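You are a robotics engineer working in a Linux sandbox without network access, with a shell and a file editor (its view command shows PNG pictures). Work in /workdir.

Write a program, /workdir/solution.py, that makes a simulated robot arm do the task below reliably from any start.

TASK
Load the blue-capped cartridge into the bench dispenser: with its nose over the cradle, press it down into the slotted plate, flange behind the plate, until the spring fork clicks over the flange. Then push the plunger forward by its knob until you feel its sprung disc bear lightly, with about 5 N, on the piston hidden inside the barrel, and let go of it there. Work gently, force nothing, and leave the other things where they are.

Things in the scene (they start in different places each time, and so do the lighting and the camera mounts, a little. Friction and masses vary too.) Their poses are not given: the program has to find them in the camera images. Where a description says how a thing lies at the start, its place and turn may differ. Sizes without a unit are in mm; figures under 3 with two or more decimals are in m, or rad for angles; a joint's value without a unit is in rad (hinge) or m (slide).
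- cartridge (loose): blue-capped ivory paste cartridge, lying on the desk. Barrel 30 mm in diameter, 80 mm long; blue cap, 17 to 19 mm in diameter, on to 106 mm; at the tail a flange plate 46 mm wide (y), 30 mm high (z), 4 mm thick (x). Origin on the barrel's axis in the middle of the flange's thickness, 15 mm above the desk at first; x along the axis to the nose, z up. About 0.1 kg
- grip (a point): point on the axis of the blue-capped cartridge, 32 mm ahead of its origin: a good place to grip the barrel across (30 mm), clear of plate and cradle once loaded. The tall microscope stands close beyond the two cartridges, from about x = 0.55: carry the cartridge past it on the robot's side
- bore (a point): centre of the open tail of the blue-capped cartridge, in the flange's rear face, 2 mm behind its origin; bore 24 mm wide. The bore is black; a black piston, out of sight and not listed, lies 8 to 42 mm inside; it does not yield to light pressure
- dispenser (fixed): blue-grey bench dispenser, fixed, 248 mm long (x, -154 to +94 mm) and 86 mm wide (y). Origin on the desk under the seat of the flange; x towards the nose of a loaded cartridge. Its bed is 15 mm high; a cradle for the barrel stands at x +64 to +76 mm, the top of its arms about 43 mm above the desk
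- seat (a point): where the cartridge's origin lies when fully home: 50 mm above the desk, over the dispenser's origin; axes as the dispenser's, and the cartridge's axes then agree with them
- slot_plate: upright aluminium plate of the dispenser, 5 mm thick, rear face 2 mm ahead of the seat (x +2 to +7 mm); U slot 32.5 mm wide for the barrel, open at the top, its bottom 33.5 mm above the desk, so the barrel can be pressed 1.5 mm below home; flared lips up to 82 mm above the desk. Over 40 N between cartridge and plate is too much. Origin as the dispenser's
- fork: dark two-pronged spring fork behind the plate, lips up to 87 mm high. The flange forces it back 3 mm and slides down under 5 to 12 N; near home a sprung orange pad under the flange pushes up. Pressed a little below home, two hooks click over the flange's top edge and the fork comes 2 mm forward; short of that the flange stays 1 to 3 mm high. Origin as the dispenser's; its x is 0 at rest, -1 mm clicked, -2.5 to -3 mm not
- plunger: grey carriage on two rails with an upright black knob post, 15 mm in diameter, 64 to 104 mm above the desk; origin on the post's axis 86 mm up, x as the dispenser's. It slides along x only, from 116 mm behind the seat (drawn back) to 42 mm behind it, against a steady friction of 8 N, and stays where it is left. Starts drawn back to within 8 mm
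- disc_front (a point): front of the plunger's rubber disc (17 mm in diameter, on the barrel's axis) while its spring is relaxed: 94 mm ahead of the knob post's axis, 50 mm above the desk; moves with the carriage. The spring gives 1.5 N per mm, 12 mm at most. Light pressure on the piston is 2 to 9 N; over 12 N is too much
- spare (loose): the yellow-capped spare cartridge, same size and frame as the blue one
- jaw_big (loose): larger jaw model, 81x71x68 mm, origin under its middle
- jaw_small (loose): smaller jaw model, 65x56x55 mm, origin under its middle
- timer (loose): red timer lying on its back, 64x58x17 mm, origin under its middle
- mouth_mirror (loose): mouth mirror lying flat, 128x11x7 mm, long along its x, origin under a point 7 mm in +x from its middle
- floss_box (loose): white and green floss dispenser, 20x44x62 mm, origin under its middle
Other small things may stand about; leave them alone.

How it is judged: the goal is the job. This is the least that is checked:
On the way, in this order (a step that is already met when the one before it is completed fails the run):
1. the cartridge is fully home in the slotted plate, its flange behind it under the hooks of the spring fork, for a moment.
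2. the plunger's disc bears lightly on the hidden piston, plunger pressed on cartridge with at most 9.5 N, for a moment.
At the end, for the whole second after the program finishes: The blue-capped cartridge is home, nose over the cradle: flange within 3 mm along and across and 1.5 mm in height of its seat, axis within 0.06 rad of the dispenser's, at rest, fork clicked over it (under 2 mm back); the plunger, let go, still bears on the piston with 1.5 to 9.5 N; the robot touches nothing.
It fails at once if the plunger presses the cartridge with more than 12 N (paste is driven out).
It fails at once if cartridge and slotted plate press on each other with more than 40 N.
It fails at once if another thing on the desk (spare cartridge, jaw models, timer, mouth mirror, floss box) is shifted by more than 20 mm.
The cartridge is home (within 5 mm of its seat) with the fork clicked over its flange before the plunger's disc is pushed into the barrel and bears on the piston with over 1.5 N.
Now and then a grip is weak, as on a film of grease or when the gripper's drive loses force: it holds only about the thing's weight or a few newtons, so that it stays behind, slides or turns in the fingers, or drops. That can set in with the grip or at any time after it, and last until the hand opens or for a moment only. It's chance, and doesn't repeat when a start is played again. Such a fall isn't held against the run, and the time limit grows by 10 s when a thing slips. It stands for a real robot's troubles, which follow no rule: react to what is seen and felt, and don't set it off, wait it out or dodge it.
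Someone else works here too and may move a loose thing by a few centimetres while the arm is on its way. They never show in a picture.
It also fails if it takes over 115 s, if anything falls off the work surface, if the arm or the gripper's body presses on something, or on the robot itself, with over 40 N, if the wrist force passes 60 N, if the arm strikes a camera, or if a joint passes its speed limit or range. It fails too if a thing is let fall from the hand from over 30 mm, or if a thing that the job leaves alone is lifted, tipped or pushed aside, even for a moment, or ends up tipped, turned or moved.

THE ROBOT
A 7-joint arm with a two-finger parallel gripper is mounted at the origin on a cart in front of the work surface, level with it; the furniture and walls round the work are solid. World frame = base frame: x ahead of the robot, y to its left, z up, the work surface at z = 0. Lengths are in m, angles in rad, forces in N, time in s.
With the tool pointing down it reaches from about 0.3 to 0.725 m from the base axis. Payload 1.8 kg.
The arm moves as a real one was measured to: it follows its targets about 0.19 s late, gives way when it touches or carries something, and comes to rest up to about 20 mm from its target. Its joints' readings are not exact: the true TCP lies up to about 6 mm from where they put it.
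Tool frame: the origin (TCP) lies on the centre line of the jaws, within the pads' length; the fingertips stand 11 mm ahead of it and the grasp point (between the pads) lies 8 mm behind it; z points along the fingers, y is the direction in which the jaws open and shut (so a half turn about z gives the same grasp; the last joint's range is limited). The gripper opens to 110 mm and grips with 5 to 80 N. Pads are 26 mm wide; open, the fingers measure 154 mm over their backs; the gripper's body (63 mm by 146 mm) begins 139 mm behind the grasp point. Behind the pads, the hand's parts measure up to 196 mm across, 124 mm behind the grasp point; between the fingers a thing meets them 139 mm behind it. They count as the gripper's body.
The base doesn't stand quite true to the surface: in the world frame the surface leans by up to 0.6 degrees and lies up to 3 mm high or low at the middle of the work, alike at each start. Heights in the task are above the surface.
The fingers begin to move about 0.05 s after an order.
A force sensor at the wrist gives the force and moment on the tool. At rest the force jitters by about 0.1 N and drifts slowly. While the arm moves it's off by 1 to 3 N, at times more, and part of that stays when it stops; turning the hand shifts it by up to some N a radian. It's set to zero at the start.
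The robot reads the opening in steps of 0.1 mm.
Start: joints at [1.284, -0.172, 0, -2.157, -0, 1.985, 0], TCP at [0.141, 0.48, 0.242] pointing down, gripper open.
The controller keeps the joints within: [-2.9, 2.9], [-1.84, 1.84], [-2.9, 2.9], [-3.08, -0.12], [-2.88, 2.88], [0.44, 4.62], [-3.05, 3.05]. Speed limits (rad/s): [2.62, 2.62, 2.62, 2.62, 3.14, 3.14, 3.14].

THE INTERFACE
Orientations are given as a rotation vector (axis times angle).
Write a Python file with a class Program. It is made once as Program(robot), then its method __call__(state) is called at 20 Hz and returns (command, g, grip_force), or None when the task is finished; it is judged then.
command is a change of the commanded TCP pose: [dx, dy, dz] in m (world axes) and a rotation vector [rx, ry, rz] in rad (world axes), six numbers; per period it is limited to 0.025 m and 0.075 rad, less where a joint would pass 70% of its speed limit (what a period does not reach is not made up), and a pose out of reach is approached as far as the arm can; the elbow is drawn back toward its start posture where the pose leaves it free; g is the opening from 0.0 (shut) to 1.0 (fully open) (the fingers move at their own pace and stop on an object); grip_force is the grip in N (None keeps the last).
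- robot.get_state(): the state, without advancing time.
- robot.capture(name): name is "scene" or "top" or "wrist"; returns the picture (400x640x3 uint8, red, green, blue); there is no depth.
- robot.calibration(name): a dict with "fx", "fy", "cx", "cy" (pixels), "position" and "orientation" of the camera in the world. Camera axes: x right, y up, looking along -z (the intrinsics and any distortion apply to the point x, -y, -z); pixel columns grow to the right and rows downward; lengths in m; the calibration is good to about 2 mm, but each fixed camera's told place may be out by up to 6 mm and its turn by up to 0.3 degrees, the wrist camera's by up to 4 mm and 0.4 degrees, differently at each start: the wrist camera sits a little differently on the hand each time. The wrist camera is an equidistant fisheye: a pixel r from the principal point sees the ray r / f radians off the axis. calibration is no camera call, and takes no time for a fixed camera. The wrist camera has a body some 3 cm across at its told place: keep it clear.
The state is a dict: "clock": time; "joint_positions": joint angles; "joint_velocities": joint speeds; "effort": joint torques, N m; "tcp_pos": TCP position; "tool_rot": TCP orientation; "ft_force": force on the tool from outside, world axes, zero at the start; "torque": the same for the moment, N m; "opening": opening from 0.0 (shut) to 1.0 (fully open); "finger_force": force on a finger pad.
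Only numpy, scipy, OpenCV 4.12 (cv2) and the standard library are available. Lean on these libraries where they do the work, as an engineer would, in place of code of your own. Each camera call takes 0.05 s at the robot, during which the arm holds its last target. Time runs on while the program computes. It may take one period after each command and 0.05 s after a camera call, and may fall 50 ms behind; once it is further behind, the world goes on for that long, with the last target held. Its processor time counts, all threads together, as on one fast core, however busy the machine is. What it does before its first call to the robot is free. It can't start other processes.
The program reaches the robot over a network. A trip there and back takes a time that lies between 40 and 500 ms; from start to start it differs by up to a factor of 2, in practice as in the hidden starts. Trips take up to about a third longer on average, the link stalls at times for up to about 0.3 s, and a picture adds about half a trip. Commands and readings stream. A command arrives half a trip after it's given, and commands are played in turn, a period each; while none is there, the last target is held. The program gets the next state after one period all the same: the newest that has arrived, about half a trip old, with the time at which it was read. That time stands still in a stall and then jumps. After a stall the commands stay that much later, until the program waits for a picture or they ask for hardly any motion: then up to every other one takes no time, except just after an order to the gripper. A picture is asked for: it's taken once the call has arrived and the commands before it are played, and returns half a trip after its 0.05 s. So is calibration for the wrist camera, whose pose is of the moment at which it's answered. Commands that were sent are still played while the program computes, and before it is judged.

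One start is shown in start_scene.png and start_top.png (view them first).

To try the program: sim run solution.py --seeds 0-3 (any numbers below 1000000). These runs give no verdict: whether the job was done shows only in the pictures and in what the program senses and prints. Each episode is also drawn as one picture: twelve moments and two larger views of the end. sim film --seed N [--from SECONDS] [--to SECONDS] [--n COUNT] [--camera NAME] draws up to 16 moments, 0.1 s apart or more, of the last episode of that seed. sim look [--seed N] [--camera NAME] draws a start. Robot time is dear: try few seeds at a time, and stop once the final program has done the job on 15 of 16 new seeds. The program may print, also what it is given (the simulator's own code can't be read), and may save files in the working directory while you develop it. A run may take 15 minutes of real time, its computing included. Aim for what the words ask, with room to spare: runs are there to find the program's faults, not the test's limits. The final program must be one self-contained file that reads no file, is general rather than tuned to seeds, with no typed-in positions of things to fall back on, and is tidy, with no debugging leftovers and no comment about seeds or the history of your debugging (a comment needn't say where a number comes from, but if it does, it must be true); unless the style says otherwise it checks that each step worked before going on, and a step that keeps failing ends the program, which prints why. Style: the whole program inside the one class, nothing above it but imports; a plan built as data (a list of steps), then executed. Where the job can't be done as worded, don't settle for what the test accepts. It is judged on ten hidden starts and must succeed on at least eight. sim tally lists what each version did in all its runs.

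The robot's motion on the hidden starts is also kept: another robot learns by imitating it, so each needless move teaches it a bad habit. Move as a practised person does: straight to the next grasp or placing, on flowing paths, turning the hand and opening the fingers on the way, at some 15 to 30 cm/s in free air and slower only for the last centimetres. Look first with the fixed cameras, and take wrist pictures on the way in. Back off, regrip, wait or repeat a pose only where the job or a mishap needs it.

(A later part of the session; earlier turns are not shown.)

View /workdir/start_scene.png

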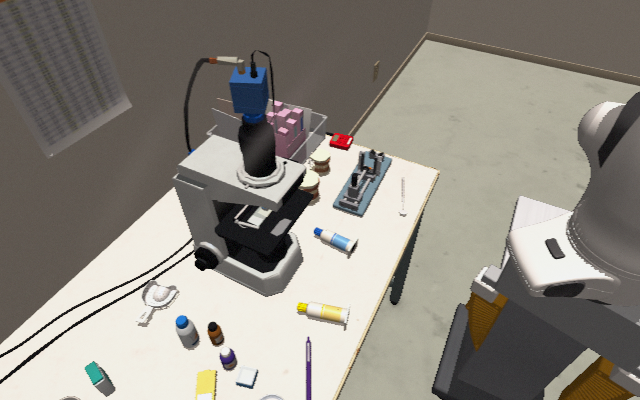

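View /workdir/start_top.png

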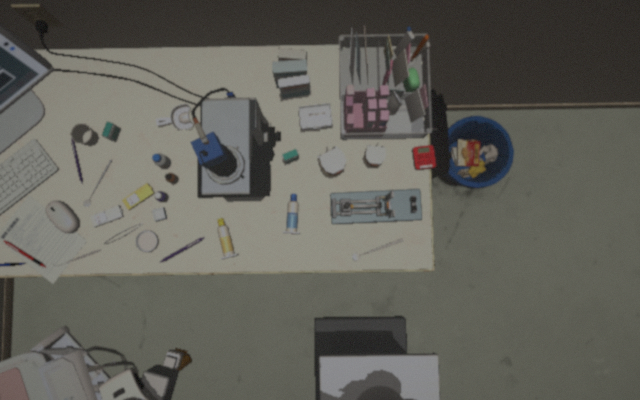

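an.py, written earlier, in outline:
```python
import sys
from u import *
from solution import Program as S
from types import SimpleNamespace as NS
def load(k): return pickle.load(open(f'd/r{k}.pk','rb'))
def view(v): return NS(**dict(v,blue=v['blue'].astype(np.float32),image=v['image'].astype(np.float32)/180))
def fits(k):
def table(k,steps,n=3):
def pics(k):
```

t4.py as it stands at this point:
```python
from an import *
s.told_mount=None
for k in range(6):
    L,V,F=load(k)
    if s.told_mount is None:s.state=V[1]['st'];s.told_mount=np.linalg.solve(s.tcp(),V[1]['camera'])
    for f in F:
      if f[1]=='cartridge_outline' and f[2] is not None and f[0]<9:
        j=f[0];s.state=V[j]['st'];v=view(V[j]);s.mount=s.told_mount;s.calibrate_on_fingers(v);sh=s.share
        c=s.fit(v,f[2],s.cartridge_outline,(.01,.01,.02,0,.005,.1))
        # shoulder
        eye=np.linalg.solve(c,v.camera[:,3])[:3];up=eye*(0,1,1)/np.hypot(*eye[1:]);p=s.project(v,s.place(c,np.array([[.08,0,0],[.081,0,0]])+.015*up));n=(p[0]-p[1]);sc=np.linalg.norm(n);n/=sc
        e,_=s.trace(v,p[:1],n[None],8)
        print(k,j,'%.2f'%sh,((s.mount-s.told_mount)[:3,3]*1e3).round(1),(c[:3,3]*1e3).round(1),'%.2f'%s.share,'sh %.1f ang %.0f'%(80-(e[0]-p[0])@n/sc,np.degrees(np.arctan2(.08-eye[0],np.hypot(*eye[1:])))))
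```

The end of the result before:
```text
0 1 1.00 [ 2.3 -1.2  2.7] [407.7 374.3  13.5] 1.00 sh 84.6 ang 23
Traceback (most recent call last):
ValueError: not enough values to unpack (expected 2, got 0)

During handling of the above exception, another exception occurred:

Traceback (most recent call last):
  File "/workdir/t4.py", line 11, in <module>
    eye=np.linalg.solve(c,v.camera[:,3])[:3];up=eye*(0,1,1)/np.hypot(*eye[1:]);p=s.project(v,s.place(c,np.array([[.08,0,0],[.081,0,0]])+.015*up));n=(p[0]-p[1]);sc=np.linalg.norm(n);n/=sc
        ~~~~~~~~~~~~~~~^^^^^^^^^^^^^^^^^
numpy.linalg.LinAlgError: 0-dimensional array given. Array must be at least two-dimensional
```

```bash
cd /workdir; python3 - <<'E'
from an import *
L,V,F=load(1);s.state=V[1]['st'];s.told_mount=s.mount=np.linalg.solve(s.tcp(),V[1]['camera']);v=view(V[1]);s.calibrate_on_fingers(v);print(s.share,s.mount-s.told_mount)
print([(f[0],f[1]) for f in F]);f=[f for f in F if f[1]=='cartridge_outline'][0];print(f[2])
T=s.trace
def tr(view,p,n,r):
    a,b=T(view,p,n,r);print(((a-p)*n).sum(1).round(1),b.mean());return a,b
s.trace=tr
print(s.fit(v,f[2],s.cartridge_outline,(.01,.01,.02,0,.005,.1)),s.share)
E
```

```text
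1.0 [[ 0.      0.      0.      0.0023]
 [ 0.      0.      0.     -0.0012]
 [ 0.      0.      0.      0.0026]
 [ 0.      0.      0.      0.    ]]
[(0, 'find'), (0, 'find'), (0, 'find'), (0, 'find'), (1, 'finger_outline'), (1, 'find'), (1, 'cartridge_outline'), (2, 'find'), (2, 'held_outline'), (2, 'find'), (2, 'bed_outline')]
[[ 0.9957  0.0929 -0.0015  0.4119]
 [-0.0929  0.9957  0.0002  0.3705]
 [ 0.0015 -0.      1.      0.0133]
 [ 0.      0.      0.      1.    ]]
[ 3.2  3.2  3.4  3.6  3.5  3.6  3.6  3.6  3.7  3.6 -3.7 -3.9 -4.1 -4.1 -4.2 -4.1 -4.  -4.2 -4.  -4.  -2.7 -2.6 -2.6 -2.7 -2.7 -2.8 -3.  -3.  -3.1 -3.   0.8
  0.9  0.9  1.1  0.8  0.8  1.1  1.  -0.9 -0.7 -0.8 -0.7 -0.4 -0.5 -0.6 -0.7  0.3 -0.4 -0.2 -0.1 -0.1 -0.3 -1.2 -1.2 -1.  -1.  -1.1 -1.4] 1.0
[-0.2 -0.4 -0.3 -0.1 -0.2 -0.2 -0.3 -0.3 -0.1 -0.2 -0.2 -0.5 -0.5 -0.6 -0.6 -0.4 -0.3 -0.5 -0.3 -0.3  0.   0.2  0.3  0.5  0.4  0.4  0.3  0.2  0.1 -0.1  0.5
  0.2  0.1  0.3  0.2  0.1  0.3  0.4  0.3  0.2  0.2  0.2  0.1  0.3  0.4  0.3 -0.2 -0.1 -0.3 -0.8 -0.7 -0.6 -0.6 -0.6 -0.6 -0.6 -0.5 -0.4] 1.0
[-0.2 -0.3 -0.3 -0.1 -0.2 -0.2 -0.3 -0.2 -0.1 -0.2 -0.3 -0.5 -0.6 -0.7 -0.6 -0.5 -0.4 -0.6 -0.4 -0.3  0.   0.1  0.3  0.4  0.4  0.4  0.3  0.2  0.1 -0.1  0.5
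  0.1  0.1  0.2  0.2  0.1  0.2  0.3  0.3  0.1  0.2  0.2  0.1  0.3  0.4  0.3 -0.3 -0.2 -0.4 -0.9 -0.7 -0.6 -0.5 -0.5 -0.6 -0.6 -0.4 -0.4] 1.0
[[ 0.9958  0.0913 -0.0029  0.4089]
 [-0.0913  0.9958  0.0003  0.3699]
 [ 0.0029 -0.      1.      0.0125]
 [ 0.      0.      0.      1.    ]] 1.0
```

```bash
cd /workdir; sed -i "s/and f\[0\]<9:/and f[0]<9 and V[f[0]]['step']=='reach':/" t4.py; python3 t4.py
```

```text
0 1 1.00 [ 2.3 -1.2  2.7] [407.7 374.3  13.5] 1.00 sh 84.6 ang 23
1 1 1.00 [ 2.3 -1.2  2.6] [408.9 369.9  12.5] 1.00 sh 84.4 ang 23
2 1 1.00 [-3.7 -1.4  1.1] [489.  244.3   9.9] 1.00 sh 84.9 ang 23
2 3 1.00 [-3.7 -1.4  0.9] [489.1 244.7  10.8] 1.00 sh 85.0 ang 21
2 7 1.00 [-3.8 -1.4  1. ] [491.2 246.2  10.6] 1.00 sh 84.8 ang 21
3 1 1.00 [-0.6 -0.1 -1.9] [507.9 287.5  13.7] 0.96 sh 83.6 ang 41
3 3 1.00 [-0.8 -0.2 -1.6] [505.4 292.2  13.1] 0.93 sh 83.4 ang 40
3 7 0.96 [-1.  -0.2 -1.5] [511.7 290.1  11.3] 0.96 sh 83.3 ang 39
4 1 1.00 [0.3 1.  2. ] [555.5 250.7  15.3] 0.89 sh 83.8 ang 42
4 3 1.00 [0.2 0.9 1.9] [554.6 254.4   8.4] 1.00 sh 84.8 ang 23
4 5 0.88 [0.2 0.9 1.4] [557.1 257.9  10.3] 1.00 sh 85.2 ang 23
4 8 1.00 [0.2 0.9 1.7] [556.  258.2  10.3] 1.00 sh 85.1 ang 22
5 1 1.00 [ 0.2 -1.7 -0.2] [490.  162.9  14.4] 1.00 sh 85.2 ang 17
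5 5 1.00 [ 0.3 -1.6 -0.6] [491.2 164.3  14.8] 0.96 sh 84.9 ang 22
```

```bash
cd /workdir; cat > t5.py <<'E'
from an import *
from scipy.optimize import least_squares
s.told_mount=None
for k in range(6):
    L,V,F=load(k)
    if s.told_mount is None:s.state=V[1]['st'];s.told_mount=np.linalg.solve(s.tcp(),V[1]['camera'])
    for f in F:
      if f[1]=='cartridge_outline' and f[2] is not None and f[0]<6 and V[f[0]]['step']=='reach':
        j=f[0];s.state=V[j]['st'];v=view(V[j]);s.mount=s.told_mount;s.calibrate_on_fingers(v)
        c=s.fit(v,f[2],s.cartridge_outline,(.01,.01,.02,0,.005,.1));e=v.camera[:3,3];g=s.place(c,(.012,0,.015));t=(e[2]-.0315)/(e[2]-g[2]);c2=c.copy();c2[:3,3]+=(g-e)*(t-1)
        out=[]
        for cc in (c,c2):
          eye=np.linalg.solve(cc,v.camera[:,3])[:3];E=s.cartridge_outline(eye);up=eye*(0,1,1)/np.hypot(*eye[1:]);E.append((np.array([[.086,y,0] for y in np.linspace(-.003,.003,5)])+.012*up,np.array([-1,0,0])))
          r=[]
          for pts,o in E:
            p=s.project(v,s.place(cc,pts));n=s.project(v,s.place(cc,pts+1e-3*np.array(o)))-p;sc=np.linalg.norm(n,axis=1);n/=sc[:,None];a,_=s.trace(v,p,n,4);r.append(np.median(((a-p)*n).sum(1)/sc))
          r=np.array(r);out.append(np.array([12-r[0],54+r[1],106+r[2],15+(r[3]+r[4])/2,9+(r[5]+r[6])/2,86-r[7]]).round(1))
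        print(k,j,round(c[2,3]*1e3,1),*out)
    for j,vv in enumerate(V):
      if vv['step'] in('aim','carry') and j<8:
        s.state=vv['st'];v=view(vv);v.camera=s.tcp()@s.mount;D=L[-1]['disp']
        red,green=v.image[...,0],v.image[...,1];o=NS(**{**vars(v),'blue':(red-green)/(red+green+.1)})
        p=s.find(o,((-.008,.008,.016),((-.0025,.0025,.01,.35),)),[D@s.pose((0,0,.041))],(.03,.04),.001,[0]);sc=s.score
        d=s.fit(v,p@s.pose((0,0,-.041)),s.bed_outline,(.01,.01,.01,0,0,.05))
        print('   disp',j,'%.2f %.2f'%(sc,s.share),(np.linalg.solve(D,p)[:3,3]*1e3).round(1),None if d is None else ((d[:3,3]*1e3).round(1),R.from_matrix(d[:3,:3]).as_rotvec()[2].round(3),(np.linalg.solve(d,p)[:3,3]*1e3).round(1)))
E
python3 t5.py
```

```text
0 1 13.5 [ 12.1  53.6 106.3  15.2   8.6  86. ] [ 12.1  53.1 105.2  15.    8.5  85.1]
   disp 2 0.93 1.00 [-3. -1. 41.] (array([519.6,  -4.7,  -3.1]), np.float64(-1.824), array([ 0.1,  0.2, 42.5]))
1 1 12.5 [ 12.1  53.5 106.2  15.2   8.5  85.7] [ 12.1  52.8 104.8  14.9   8.3  84.6]
   disp 2 0.85 1.00 [-3. -1. 41.] (array([518.8,  -9.2,  -3.4]), np.float64(-1.823), array([-0.7, -0.4, 40.7]))
2 1 9.9 [ 12.1  53.7 106.2  15.    8.4  86.3] [ 12.1  52.7 104.   14.7   8.2  84.5]
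2 3 10.8 [ 12.1  53.5 106.3  15.    8.5  86.2] [ 12.1  52.6 104.3  14.7   8.3  84.6]
   disp 4 0.92 1.00 [ 2.  5. 41.] (array([528. , -18.5,  -3. ]), np.float64(-1.69), array([-0.2, -1.4, 44. ]))
   disp 5 0.91 1.00 [ 2.  5. 41.] (array([527.4, -18.7,  -4.1]), np.float64(-1.689), array([-0.5, -0.9, 45.1]))
3 1 13.7 [ 12.   54.1 106.1  14.8   9.   86. ] [ 12.   53.5 104.9  14.7   8.9  85.2]
3 3 13.1 [ 12.   54.  106.1  15.    8.7  86.1] [ 12.   53.3 104.6  14.8   8.5  85. ]
   disp 4 0.92 0.71 [ 1. 14. 41.] (array([568.5, -34.6,   0.6]), np.float64(-1.785), array([ 0.1, -0.5, 40.4]))
   disp 5 0.91 0.73 [ 1. 13. 41.] (array([567.3, -34.9,  -0.2]), np.float64(-1.786), array([-0.5, -0.3, 41.2]))
4 1 15.3 [ 11.9  54.1 106.1  14.9   8.5  86.6] [ 11.9  53.9 105.6  14.8   8.4  86.3]
4 3 8.4 [ 12.1  53.6 106.4  15.    8.4  86.2] [ 12.1  52.3 103.7  14.7   8.2  84.1]
4 5 10.3 [ 12.   53.7 106.4  15.    8.5  86.5] [ 12.   52.7 104.3  14.6   8.3  84.8]
   disp 6 0.93 0.95 [ 0.  5. 41.] (array([581.5, -15. ,  -2.6]), np.float64(-1.438), array([-0.1, -1.7, 43.6]))
5 1 14.4 [ 12.1  53.7 106.3  15.    8.7  86.2] [ 12.1  53.4 105.6  14.9   8.6  85.6]
5 5 14.8 [ 12.1  53.6 106.3  15.    8.6  86.2] [ 12.1  53.4 105.7  14.9   8.5  85.7]
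   disp 2 0.92 0.97 [ 4. -2. 41.] (array([566.9, -28.7,  -1. ]), np.float64(-1.445), array([ 0.6, -0.1, 42. ]))
   disp 3 0.90 0.97 [ 5. -3. 41.] (array([566. , -29.8,  -1.9]), np.float64(-1.446), array([ 0.7, -0. , 42.9]))
   disp 6 0.89 0.97 [ 5. -2. 41.] (array([566.9, -29.2,  -1.2]), np.float64(-1.446), array([ 1.1, -0.1, 42.2]))
   disp 7 0.90 0.97 [ 4. -3. 41.] (array([566.2, -29.2,  -1.6]), np.float64(-1.446), array([ 0.2, -0.3, 42.6]))
```

```bash
cd /workdir; python3 - <<'E'
from an import *
for k in range(1,6):
    L,V,F=load(k);i=0;cs=[f for f in F if f[1]=='cartridge_outline' and f[2] is not None]
    ends=[i for i in range(1,len(L)) if L[i-1]['step']=='grasp' and L[i]['step']!='grasp']
    for e in ends:
        c=[f for f in cs if V[f[0]]['i']<e][-1];C=c[2];print('run',k,'cart z %.1f'%(C[2,3]*1e3),'lean',(C[:3,:3].T@-L[e-1]['ref'][:3,2]).round(2))
        for l in L[e-7:e+6]:
            st=l['st'];H=s.pose(st['tcp_pos'],st['tool_rot']);g=st['opening']*.055;f=st['ft_force']-l['tare']
            if np.linalg.norm(f)>2.2 or st['finger_force']>.5 or l is L[e]:
                print('   ',(np.linalg.solve(C,H)[:3,3]*1e3).round(1),'low %.1f'%(1e3*(s.place(H,[[x,y,.011] for x in(-.013,.013) for y in(-g,g)])[:,2].min()-C[2,3]+.015)),(C[:3,:3].T@f).round(1),'gap %.1f ff %.1f'%(g*2e3,st['finger_force']))
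                if st['finger_force']>50:break
E
```

```text
run 1 cart z 13.3 lean [-0. -0.  1.]
    [28.9  0.   0.7] low 4.7 [ 0.5  0.5 -0.1] gap 48.1 ff 0.0
    [29.1  0.3  0.7] low 4.7 [-0.1 -0.3  1.7] gap 26.8 ff 70.0
run 2 cart z 9.8 lean [-0.   -0.18  0.98]
    [28.7  0.   7.5] low 7.4 [-1.8 -8.1 18.6] gap 48.1 ff 10.9
    [29.1  0.5  8.4] low 8.3 [-1.  -2.5  5.8] gap 48.1 ff 2.8
    [29.4  1.2  8.9] low 8.7 [ 0.2 -0.4  1. ] gap 48.1 ff 0.9
    [29.4  1.4  8.8] low 8.5 [ 0.1 -1.7  2.5] gap 48.1 ff 1.7
    [29.4  1.4  8.7] low 8.4 [ 0.1 -2.   4.1] gap 48.1 ff 2.0
    [29.5  1.4  8.6] low 8.4 [-0.2 -1.7  4.4] gap 48.1 ff 2.4
run 2 cart z 10.6 lean [-0.   -0.18  0.98]
    [29.8 -0.7  7.7] low 7.6 [-0.3 -2.2  5.2] gap 48.1 ff 3.7
    [30.1 -0.2  7.4] low 7.4 [-2.1 -5.4 10.8] gap 48.1 ff 5.0
    [30.3  0.3  8.1] low 8.0 [ 0.2 -1.1  3.1] gap 48.1 ff 1.0
    [30.4  0.6  8.2] low 8.1 [ 0.3 -0.8  1.7] gap 48.1 ff 0.9
    [30.4  0.6  8.2] low 8.1 [ 0.4 -1.3  1.8] gap 48.1 ff 1.0
    [30.4  0.6  8.1] low 8.0 [ 0.  -1.1  2.6] gap 48.1 ff 1.2
    [30.5  0.6  8.1] low 8.4 [0.6 0.  0.6] gap 43.3 ff 0.2
    [30.5  0.8  7.6] low 9.3 [-0.4  1.5 -0.7] gap 28.2 ff 10.9
    [30.6  1.4  7.7] low 9.5 [ 0.5 -0.2  0.8] gap 26.6 ff 70.0
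run 2 cart z 10.2 lean [-0.   -0.21  0.98]
    [30.6  0.1  8.1] low 7.4 [-2.2 -6.3 16.7] gap 48.1 ff 10.0
    [30.8  0.6  8.9] low 8.1 [-2.3 -3.5  6.9] gap 48.1 ff 3.2
    [31.   1.7  9.4] low 8.6 [-0.2 -0.4  1.5] gap 48.1 ff 0.9
    [31.   1.7  9.2] low 8.4 [-0.6 -0.8  2.8] gap 48.1 ff 1.7
    [31.   1.7  9.2] low 8.4 [-0.6 -0.9  3. ] gap 48.1 ff 1.7
run 2 cart z 10.2 lean [-0.   -0.21  0.98]
    [30.2 -0.7  8.2] low 7.5 [-1.9 -5.8 14.9] gap 48.1 ff 8.7
    [30.5 -0.2  8.8] low 8.1 [-2.7 -5.1  8.1] gap 48.1 ff 3.8
    [30.6  0.5  9.4] low 8.6 [-0.2 -0.4  1.9] gap 48.1 ff 0.6
    [30.6  0.7  9.4] low 8.6 [-0.1 -1.   1.8] gap 48.1 ff 0.8
    [30.6  0.8  9.2] low 8.5 [-0.2 -1.4  2.5] gap 48.1 ff 1.5
    [30.7  0.8  9.2] low 8.4 [-0.4 -1.2  2.9] gap 48.1 ff 1.5
run 3 cart z 11.2 lean [-0.41 -0.14  0.9 ]
    [45.  -2.2  8.8] low 5.2 [-0.6 -2.1  1.6] gap 48.1 ff 1.2
    [45.1 -1.9  8.8] low 5.2 [-1.  -2.2  2.5] gap 48.1 ff 1.2
    [45.4 -0.9  9.4] low 5.7 [-0.5 -1.6  0.8] gap 48.1 ff 0.5
    [45.3  0.4  9.9] low 7.7 [-0.6 -1.   1.2] gap 26.4 ff 70.0
run 3 cart z 10.8 lean [-0.41 -0.14  0.9 ]
    [37.8  0.5  9.1] low 5.2 [-0.2 -0.7  0.9] gap 48.1 ff 0.5
    [38.3  0.7  8.1] low 4.2 [-1.  -1.3  1.9] gap 48.1 ff 1.1
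    [38.6  0.9  7.6] low 3.8 [-2.3 -1.2  2.7] gap 48.1 ff 1.3
    [38.7  0.9  7.7] low 3.9 [-2.1 -1.4  2.9] gap 48.1 ff 1.3
    [38.7  0.9  7.7] low 3.9 [-1.9 -1.6  3.1] gap 48.1 ff 1.2
    [38.8  0.8  7.7] low 3.9 [-2.2 -1.6  3. ] gap 47.5 ff 1.2
    [39.5  0.2  7.8] low 5.0 [-0.7 -1.   0.9] gap 33.9 ff 0.5
    [40.4 -0.6  7.8] low 5.7 [-0.2 -0.8  0.2] gap 24.4 ff 70.1
run 3 cart z 9.0 lean [-0.41 -0.22  0.89]
    [36.8 -0.3 12.6] low 6.9 [-0.4  0.5  1.3] gap 48.1 ff 0.7
    [37.4  0.2 11.2] low 5.5 [-2.1 -1.   3.5] gap 48.1 ff 1.9
    [37.3  0.4 10.3] low 4.7 [-3.3 -2.2  4.9] gap 48.1 ff 2.7
    [37.2  0.4 10.2] low 4.6 [-3.7 -2.9  5.1] gap 48.1 ff 2.6
    [37.2  0.4 10.3] low 4.7 [-3.8 -2.4  5. ] gap 48.1 ff 2.5
    [37.4  0.3 10.3] low 4.7 [-4.  -2.2  4.9] gap 48.1 ff 2.4
    [37.7  0.1 10.4] low 4.9 [-3.1 -2.2  4.1] gap 46.4 ff 2.0
    [38.5 -0.6 10.4] low 6.1 [-0.4 -1.2  1.1] gap 36.5 ff 0.8
    [40.2 -1.8 10.4] low 7.5 [ 0.1 -0.7 -0.8] gap 24.5 ff 70.3
run 3 cart z 9.8 lean [-0.41 -0.3   0.86]
    [40.6  0.7 12.5] low 5.2 [-1.1 -1.2  1.2] gap 48.1 ff 0.8
    [40.9  1.  12.6] low 5.2 [-1.2 -1.3  1.1] gap 48.1 ff 0.8
    [44.4  1.7 14. ] low 8.4 [-0.1 -1.5  0. ] gap 36.5 ff 0.1
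    [46.3  1.5 14. ] low 10.6 [-0.9 -0.8  2. ] gap 23.5 ff 70.1
run 3 cart z 10.2 lean [-0.41 -0.3   0.86]
    [42.6 -0.  12.6] low 5.3 [-0.1 -1.   1.5] gap 48.1 ff 0.5
    [42.4  0.2 12.5] low 5.1 [-0.6 -1.   1.7] gap 48.1 ff 0.6
    [44.5  0.9 13.5] low 8.0 [ 0.3 -1.1 -0.5] gap 36.5 ff 0.2
    [45.9  1.1 13.7] low 10.3 [-0.4 -0.4  1.2] gap 23.5 ff 70.1
run 3 cart z 10.6 lean [-0.41 -0.3   0.86]
    [42.2 -0.1 12.3] low 4.9 [-1.1 -0.9  0.8] gap 48.1 ff 0.6
    [42.5  0.5 12.3] low 4.9 [-1.4 -0.7  1. ] gap 48.1 ff 0.6
    [46.8  1.8 14. ] low 8.8 [-0.6 -0.4  0.1] gap 33.9 ff 0.0
    [48.   2.  14.1] low 10.6 [-1.7 -0.5  1.7] gap 23.5 ff 70.2
run 4 cart z 15.3 lean [-0.02 -0.32  0.95]
    [ 5.7 -6.8 64.7] low 60.3 [ -3.6 -10.5   4.2] gap 47.9 ff 6.9
    [ 6.5 -8.7 59.1] low 55.2 [-0.2 -3.5 -0.8] gap 47.9 ff 1.1
    [ 7.  -9.3 54. ] low 50.4 [-0.2 -2.8 -0.9] gap 47.9 ff 1.0
    [ 7.4 -8.4 49.3] low 46.1 [ 0.2 -4.  -0.4] gap 47.9 ff 1.5
    [ 7.5 -7.6 45.5] low 42.6 [-0.4 -4.9 -0.9] gap 47.9 ff 2.3
    [ 7.4 -6.8 40.4] low 37.8 [-0.2 -4.6 -2.4] gap 47.9 ff 2.1
    [ 7.3 -6.1 36.6] low 34.4 [-0.1 -4.7 -2.1] gap 47.9 ff 2.2
    [ 7.2 -5.5 34. ] low 32.0 [ 1.  -3.1 -2.3] gap 47.9 ff 2.1
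    [ 6.9 -4.9 32.8] low 30.7 [ 0.3 -4.6 -1.6] gap 47.9 ff 2.1
    [ 6.3 -4.2 32.2] low 30.0 [ 0.7 -3.5 -4.1] gap 47.9 ff 2.2
    [ 5.8 -3.5 31.5] low 29.3 [ 1.  -2.9 -3.6] gap 47.9 ff 1.7
run 4 cart z 9.1 lean [-0.   -0.32  0.95]
    [18.6 -5.5 50.5] low 47.4 [-0.7  2.3 -0.1] gap 48.1 ff 0.0
    [19.6 -3.6 45.7] low 42.6 [-1.   3.3  0.6] gap 48.1 ff 0.0
    [20.2 -1.9 41.8] low 38.7 [-1.1  3.   0.2] gap 48.1 ff 0.0
    [20.8  0.4 36.4] low 33.3 [-0.   2.6  0.8] gap 48.1 ff 0.0
    [21.   2.2 32.2] low 29.1 [-0.3  2.3  0.6] gap 48.1 ff 0.0
    [21.1  3.5 29.2] low 26.0 [-2.5 -3.1 10.2] gap 48.1 ff 0.0
    [22.6  4.8 29. ] low 25.8 [0.  1.8 3.6] gap 48.1 ff 0.1
    [23.3  5.4 29.2] low 25.9 [-0.1  1.3  3.9] gap 48.1 ff 0.1
    [23.6  5.7 29.2] low 25.9 [-0.5  1.3  3.4] gap 48.1 ff 0.1
    [23.6  5.9 29.2] low 25.9 [-0.4  1.1  3.6] gap 48.1 ff 0.1
    [23.6  6.1 29.2] low 25.8 [-0.6  1.3  3.7] gap 48.1 ff 0.1
    [23.6  6.2 29.2] low 25.8 [-1.   1.2  3.8] gap 48.1 ff 0.1
    [23.6  6.3 29.1] low 25.7 [-1.4  0.9  4.2] gap 48.1 ff 0.1
run 4 cart z 10.6 lean [-0.   -0.32  0.95]
    [25.5 -2.8 20.6] low 18.2 [-0.1  0.7  0.4] gap 43.3 ff 0.0
    [25.4 -2.9 20.5] low 20.5 [-0.6  2.3 -0.4] gap 28.2 ff 2.8
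    [25.5 -2.7 20.5] low 21.1 [-0.5  0.6  1.3] gap 24.5 ff 67.3
run 4 cart z 10.6 lean [-0.   -0.32  0.95]
    [24.1 -2.9 25.9] low 22.7 [-0.3 -9.   8.8] gap 48.1 ff 0.0
    [25.9 -3.2 24.3] low 21.1 [ 1.2 -2.2  1.1] gap 48.1 ff 0.0
    [26.5 -3.3 23.3] low 20.1 [ 0.8 -1.8 -0.3] gap 48.1 ff 0.0
run 4 cart z 10.1 lean [-0.   -0.32  0.95]
    [25.3 -2.1 19.9] low 17.2 [ 0.2 -0.  -0.2] gap 45.0 ff 0.0
    [25.3 -2.1 19.9] low 19.5 [ 0.2 -1.3 -0.3] gap 31.1 ff 0.6
    [25.4 -2.  19.9] low 20.4 [ 0.  -0.7  0.4] gap 25.1 ff 71.2
run 4 cart z 11.6 lean [-0.   -0.32  0.95]
    [24.8 -1.8 24.6] low 21.4 [ 0.1 -5.5  3.8] gap 48.1 ff 0.0
    [25.3 -1.8 23.8] low 20.6 [ 1.3 -2.8  1.5] gap 48.1 ff 0.0
    [26.3 -2.2 22. ] low 18.8 [ 0.5 -1.4 -0.1] gap 48.1 ff 0.0
    [26.1 -2.4 20.7] low 21.4 [-0.4 -1.8  2.3] gap 23.7 ff 67.5
run 4 cart z 11.5 lean [-0.   -0.32  0.95]
    [25.2 -3.4 23.5] low 20.3 [ 0.5 -3.3  1.6] gap 48.1 ff 0.0
    [26.4 -3.7 20.7] low 18.3 [ 0.6 -1.2  0.6] gap 43.3 ff 0.0
    [26.3 -3.7 20.6] low 20.6 [ 0.5 -2.2  0.3] gap 28.2 ff 0.8
    [26.3 -3.7 20.4] low 21.1 [-0.1 -1.5  1.6] gap 24.0 ff 67.5
run 5 cart z 13.0 lean [0. 0. 1.]
    [27.7  0.4  1.8] low 5.8 [ 0.1 -0.5  1.2] gap 48.1 ff 0.8
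    [27.8  0.4  1.7] low 5.7 [-0.8 -0.5  2.6] gap 48.1 ff 1.2
    [27.9  0.4  1.7] low 5.7 [-1.2 -0.4  2.4] gap 48.1 ff 1.3
    [27.9  0.4  1.7] low 5.7 [-1.3 -0.3  2.6] gap 48.1 ff 1.3
    [28.   0.2  1.7] low 5.7 [-0.7 -0.8  2.1] gap 43.3 ff 1.1
    [28.5 -0.3  1.8] low 5.8 [ 1.  -0.4  0.9] gap 28.3 ff 26.1
    [28.6 -0.5  1.8] low 5.8 [-0.7 -0.1  2.1] gap 26.9 ff 69.9
run 5 cart z 13.4 lean [0. 0. 1.]
    [28.1  4.4  1.7] low 5.5 [-0.3 -0.5  2.1] gap 48.1 ff 1.5
    [28.1  4.3  1.7] low 5.5 [-0.7 -0.2  2.7] gap 48.1 ff 1.2
    [28.1  4.3  1.7] low 5.5 [-0.7 -0.   2.5] gap 48.1 ff 1.2
    [28.2  4.2  1.7] low 5.5 [-0.2 -0.7  1.8] gap 45.0 ff 1.1
    [28.6  3.6  1.8] low 5.7 [ 0.2 -1.2  0.6] gap 31.1 ff 1.2
    [28.7  3.2  1.8] low 5.7 [-0.2  0.6  1.1] gap 26.8 ff 70.2
run 5 cart z 13.4 lean [0. 0. 1.]
    [27.9  3.9  1.8] low 5.6 [-0.6  1.7  1.2] gap 47.9 ff 1.3
    [28.   3.9  1.8] low 5.6 [-0.9  1.4  2. ] gap 47.9 ff 1.2
    [28.   3.9  1.8] low 5.6 [-1.   1.6  1.8] gap 47.9 ff 1.0
    [28.1  3.4  1.8] low 5.7 [-0.6  0.5  1.1] gap 41.3 ff 0.6
    [28.7  2.   1.9] low 5.8 [-0.2  1.4  0.1] gap 26.8 ff 70.0
run 5 cart z 13.2 lean [0. 0. 1.]
    [27.9  4.4  2. ] low 5.9 [-1.   0.   2.1] gap 48.1 ff 1.3
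    [28.   4.3  2. ] low 5.9 [-1.1  0.2  2.3] gap 48.1 ff 1.2
    [28.   4.3  2. ] low 5.9 [-1.   0.1  2.2] gap 48.1 ff 1.1
    [28.1  4.2  2.1] low 5.9 [-0.2 -1.4  1.5] gap 43.3 ff 0.9
    [28.4  3.9  2.1] low 6.0 [ 0.3  1.8 -0.5] gap 28.2 ff 10.7
    [28.5  3.7  2.1] low 6.0 [-0.2 -0.1  1.4] gap 26.8 ff 70.1
```

```bash
cd /workdir; python3 - <<'E'
from an import *
for k in range(6): L,V,F=load(k);print({a:round(b,2) for a,b in V[1]['lens'].items() if np.isscalar(b)})
_,P=pickle.load(open('d/ex1.pk','rb'));vs=[]
for c,im,st,_ in P:
    f=(im/np.array([206,201,192])).astype(np.float32);vs.append(NS(lens=dict(c),fisheye=1,camera=s.pose(c['position'],c['orientation']),image=f,blue=(f[...,2]-f[...,0])/(f[...,2]+f[...,0]+.1),st=st))
s.state=vs[0].st;s.told_mount=np.linalg.solve(s.tcp(),vs[0].camera);f0=vs[0].lens['fx']
def bed(e): 
    E=[]
    for sg in(-1,1):E+=[(np.linspace((-.146,sg*.043,.0135),(.08,sg*.043,.0135),40),(0,sg,0)),(np.linspace((-.154,sg*.031,.0135),(-.154,sg*.038,.0135),5),(-1,0,0)),(np.linspace((.094,sg*.02,.0135),(.094,sg*.038,.0135),5),(1,0,0))]
    return E
for k in (1,.98):
  for i,v in enumerate(vs[:8]):
    v.lens['fx']=v.lens['fy']=f0*k;s.state=v.st;s.mount=s.told_mount;s.calibrate_on_fingers(v);m=((s.mount-s.told_mount)[:3,3]*1e3).round(1);v.camera=s.tcp()@s.told_mount
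    r=s.fit(v,s.pose((.518,-.012,0),(0,0,-1.823)),bed,(.01,.01,.01,0,0,.05)) if i>1 else s.fit(v,s.pose((.412,.371,.012),(0,0,-.085)),s.cartridge_outline,(.01,.01,.02,0,0,.05))
    print(k,i,round(s.gap()*1e3),m,round(v.camera[2,3]*1e3),(r[:3,3]*1e3).round(1))
E
```

```text
{'fx': 309.71, 'fy': 309.71, 'cx': 321.32, 'cy': 198.74}
{'fx': 309.71, 'fy': 309.71, 'cx': 321.32, 'cy': 198.74}
{'fx': 309.71, 'fy': 309.71, 'cx': 321.32, 'cy': 198.74}
{'fx': 309.71, 'fy': 309.71, 'cx': 321.32, 'cy': 198.74}
{'fx': 309.71, 'fy': 309.71, 'cx': 321.32, 'cy': 198.74}
{'fx': 309.71, 'fy': 309.71, 'cx': 321.32, 'cy': 198.74}
1 0 110 [ 2.1 -1.3  2.7] 329 [412.  370.6  13.8]
1 1 61 [ 2.5 -1.1  2.3] 267 [410.5 371.8  15.1]
1 2 61 [ 2.6 -1.   2.3] 378 [518.4 -15.   -2.9]
1 3 110 [ 2.2 -1.1  2.4] 316 [518.4 -13.5  -0. ]
1 4 110 [ 2.4 -1.2  2.4] 248 [518.  -12.9  -0.4]
1 5 110 [ 1.9 -1.3  2.7] 335 [518.  -14.4  -3.2]
1 6 110 [ 2.4 -1.1  2.3] 338 [518.1 -12.5  -0.1]
1 7 110 [ 2.3 -1.2  2.4] 334 [518.1 -13.1   0.1]
0.98 0 110 [ 1.2 -1.3  7.3] 329 [410.8 370.8  20.4]
0.98 1 61 [ 1.8 -1.   6.6] 267 [409.6 371.9  20.5]
0.98 2 61 [ 1.8 -1.   6.6] 378 [518.9 -13.2   4.4]
0.98 3 110 [ 1.3 -1.1  7.1] 316 [519.  -11.4   5.4]
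0.98 4 110 [ 1.5 -1.1  7. ] 248 [518.3 -12.1   4.6]
0.98 5 110 [ 1.1 -1.3  7.4] 335 [518.4 -13.    3.7]
0.98 6 110 [ 1.5 -1.1  6.9] 338 [518.4 -11.3   7. ]
0.98 7 110 [ 1.4 -1.1  7. ] 334 [518.5 -11.8   6.7]
```

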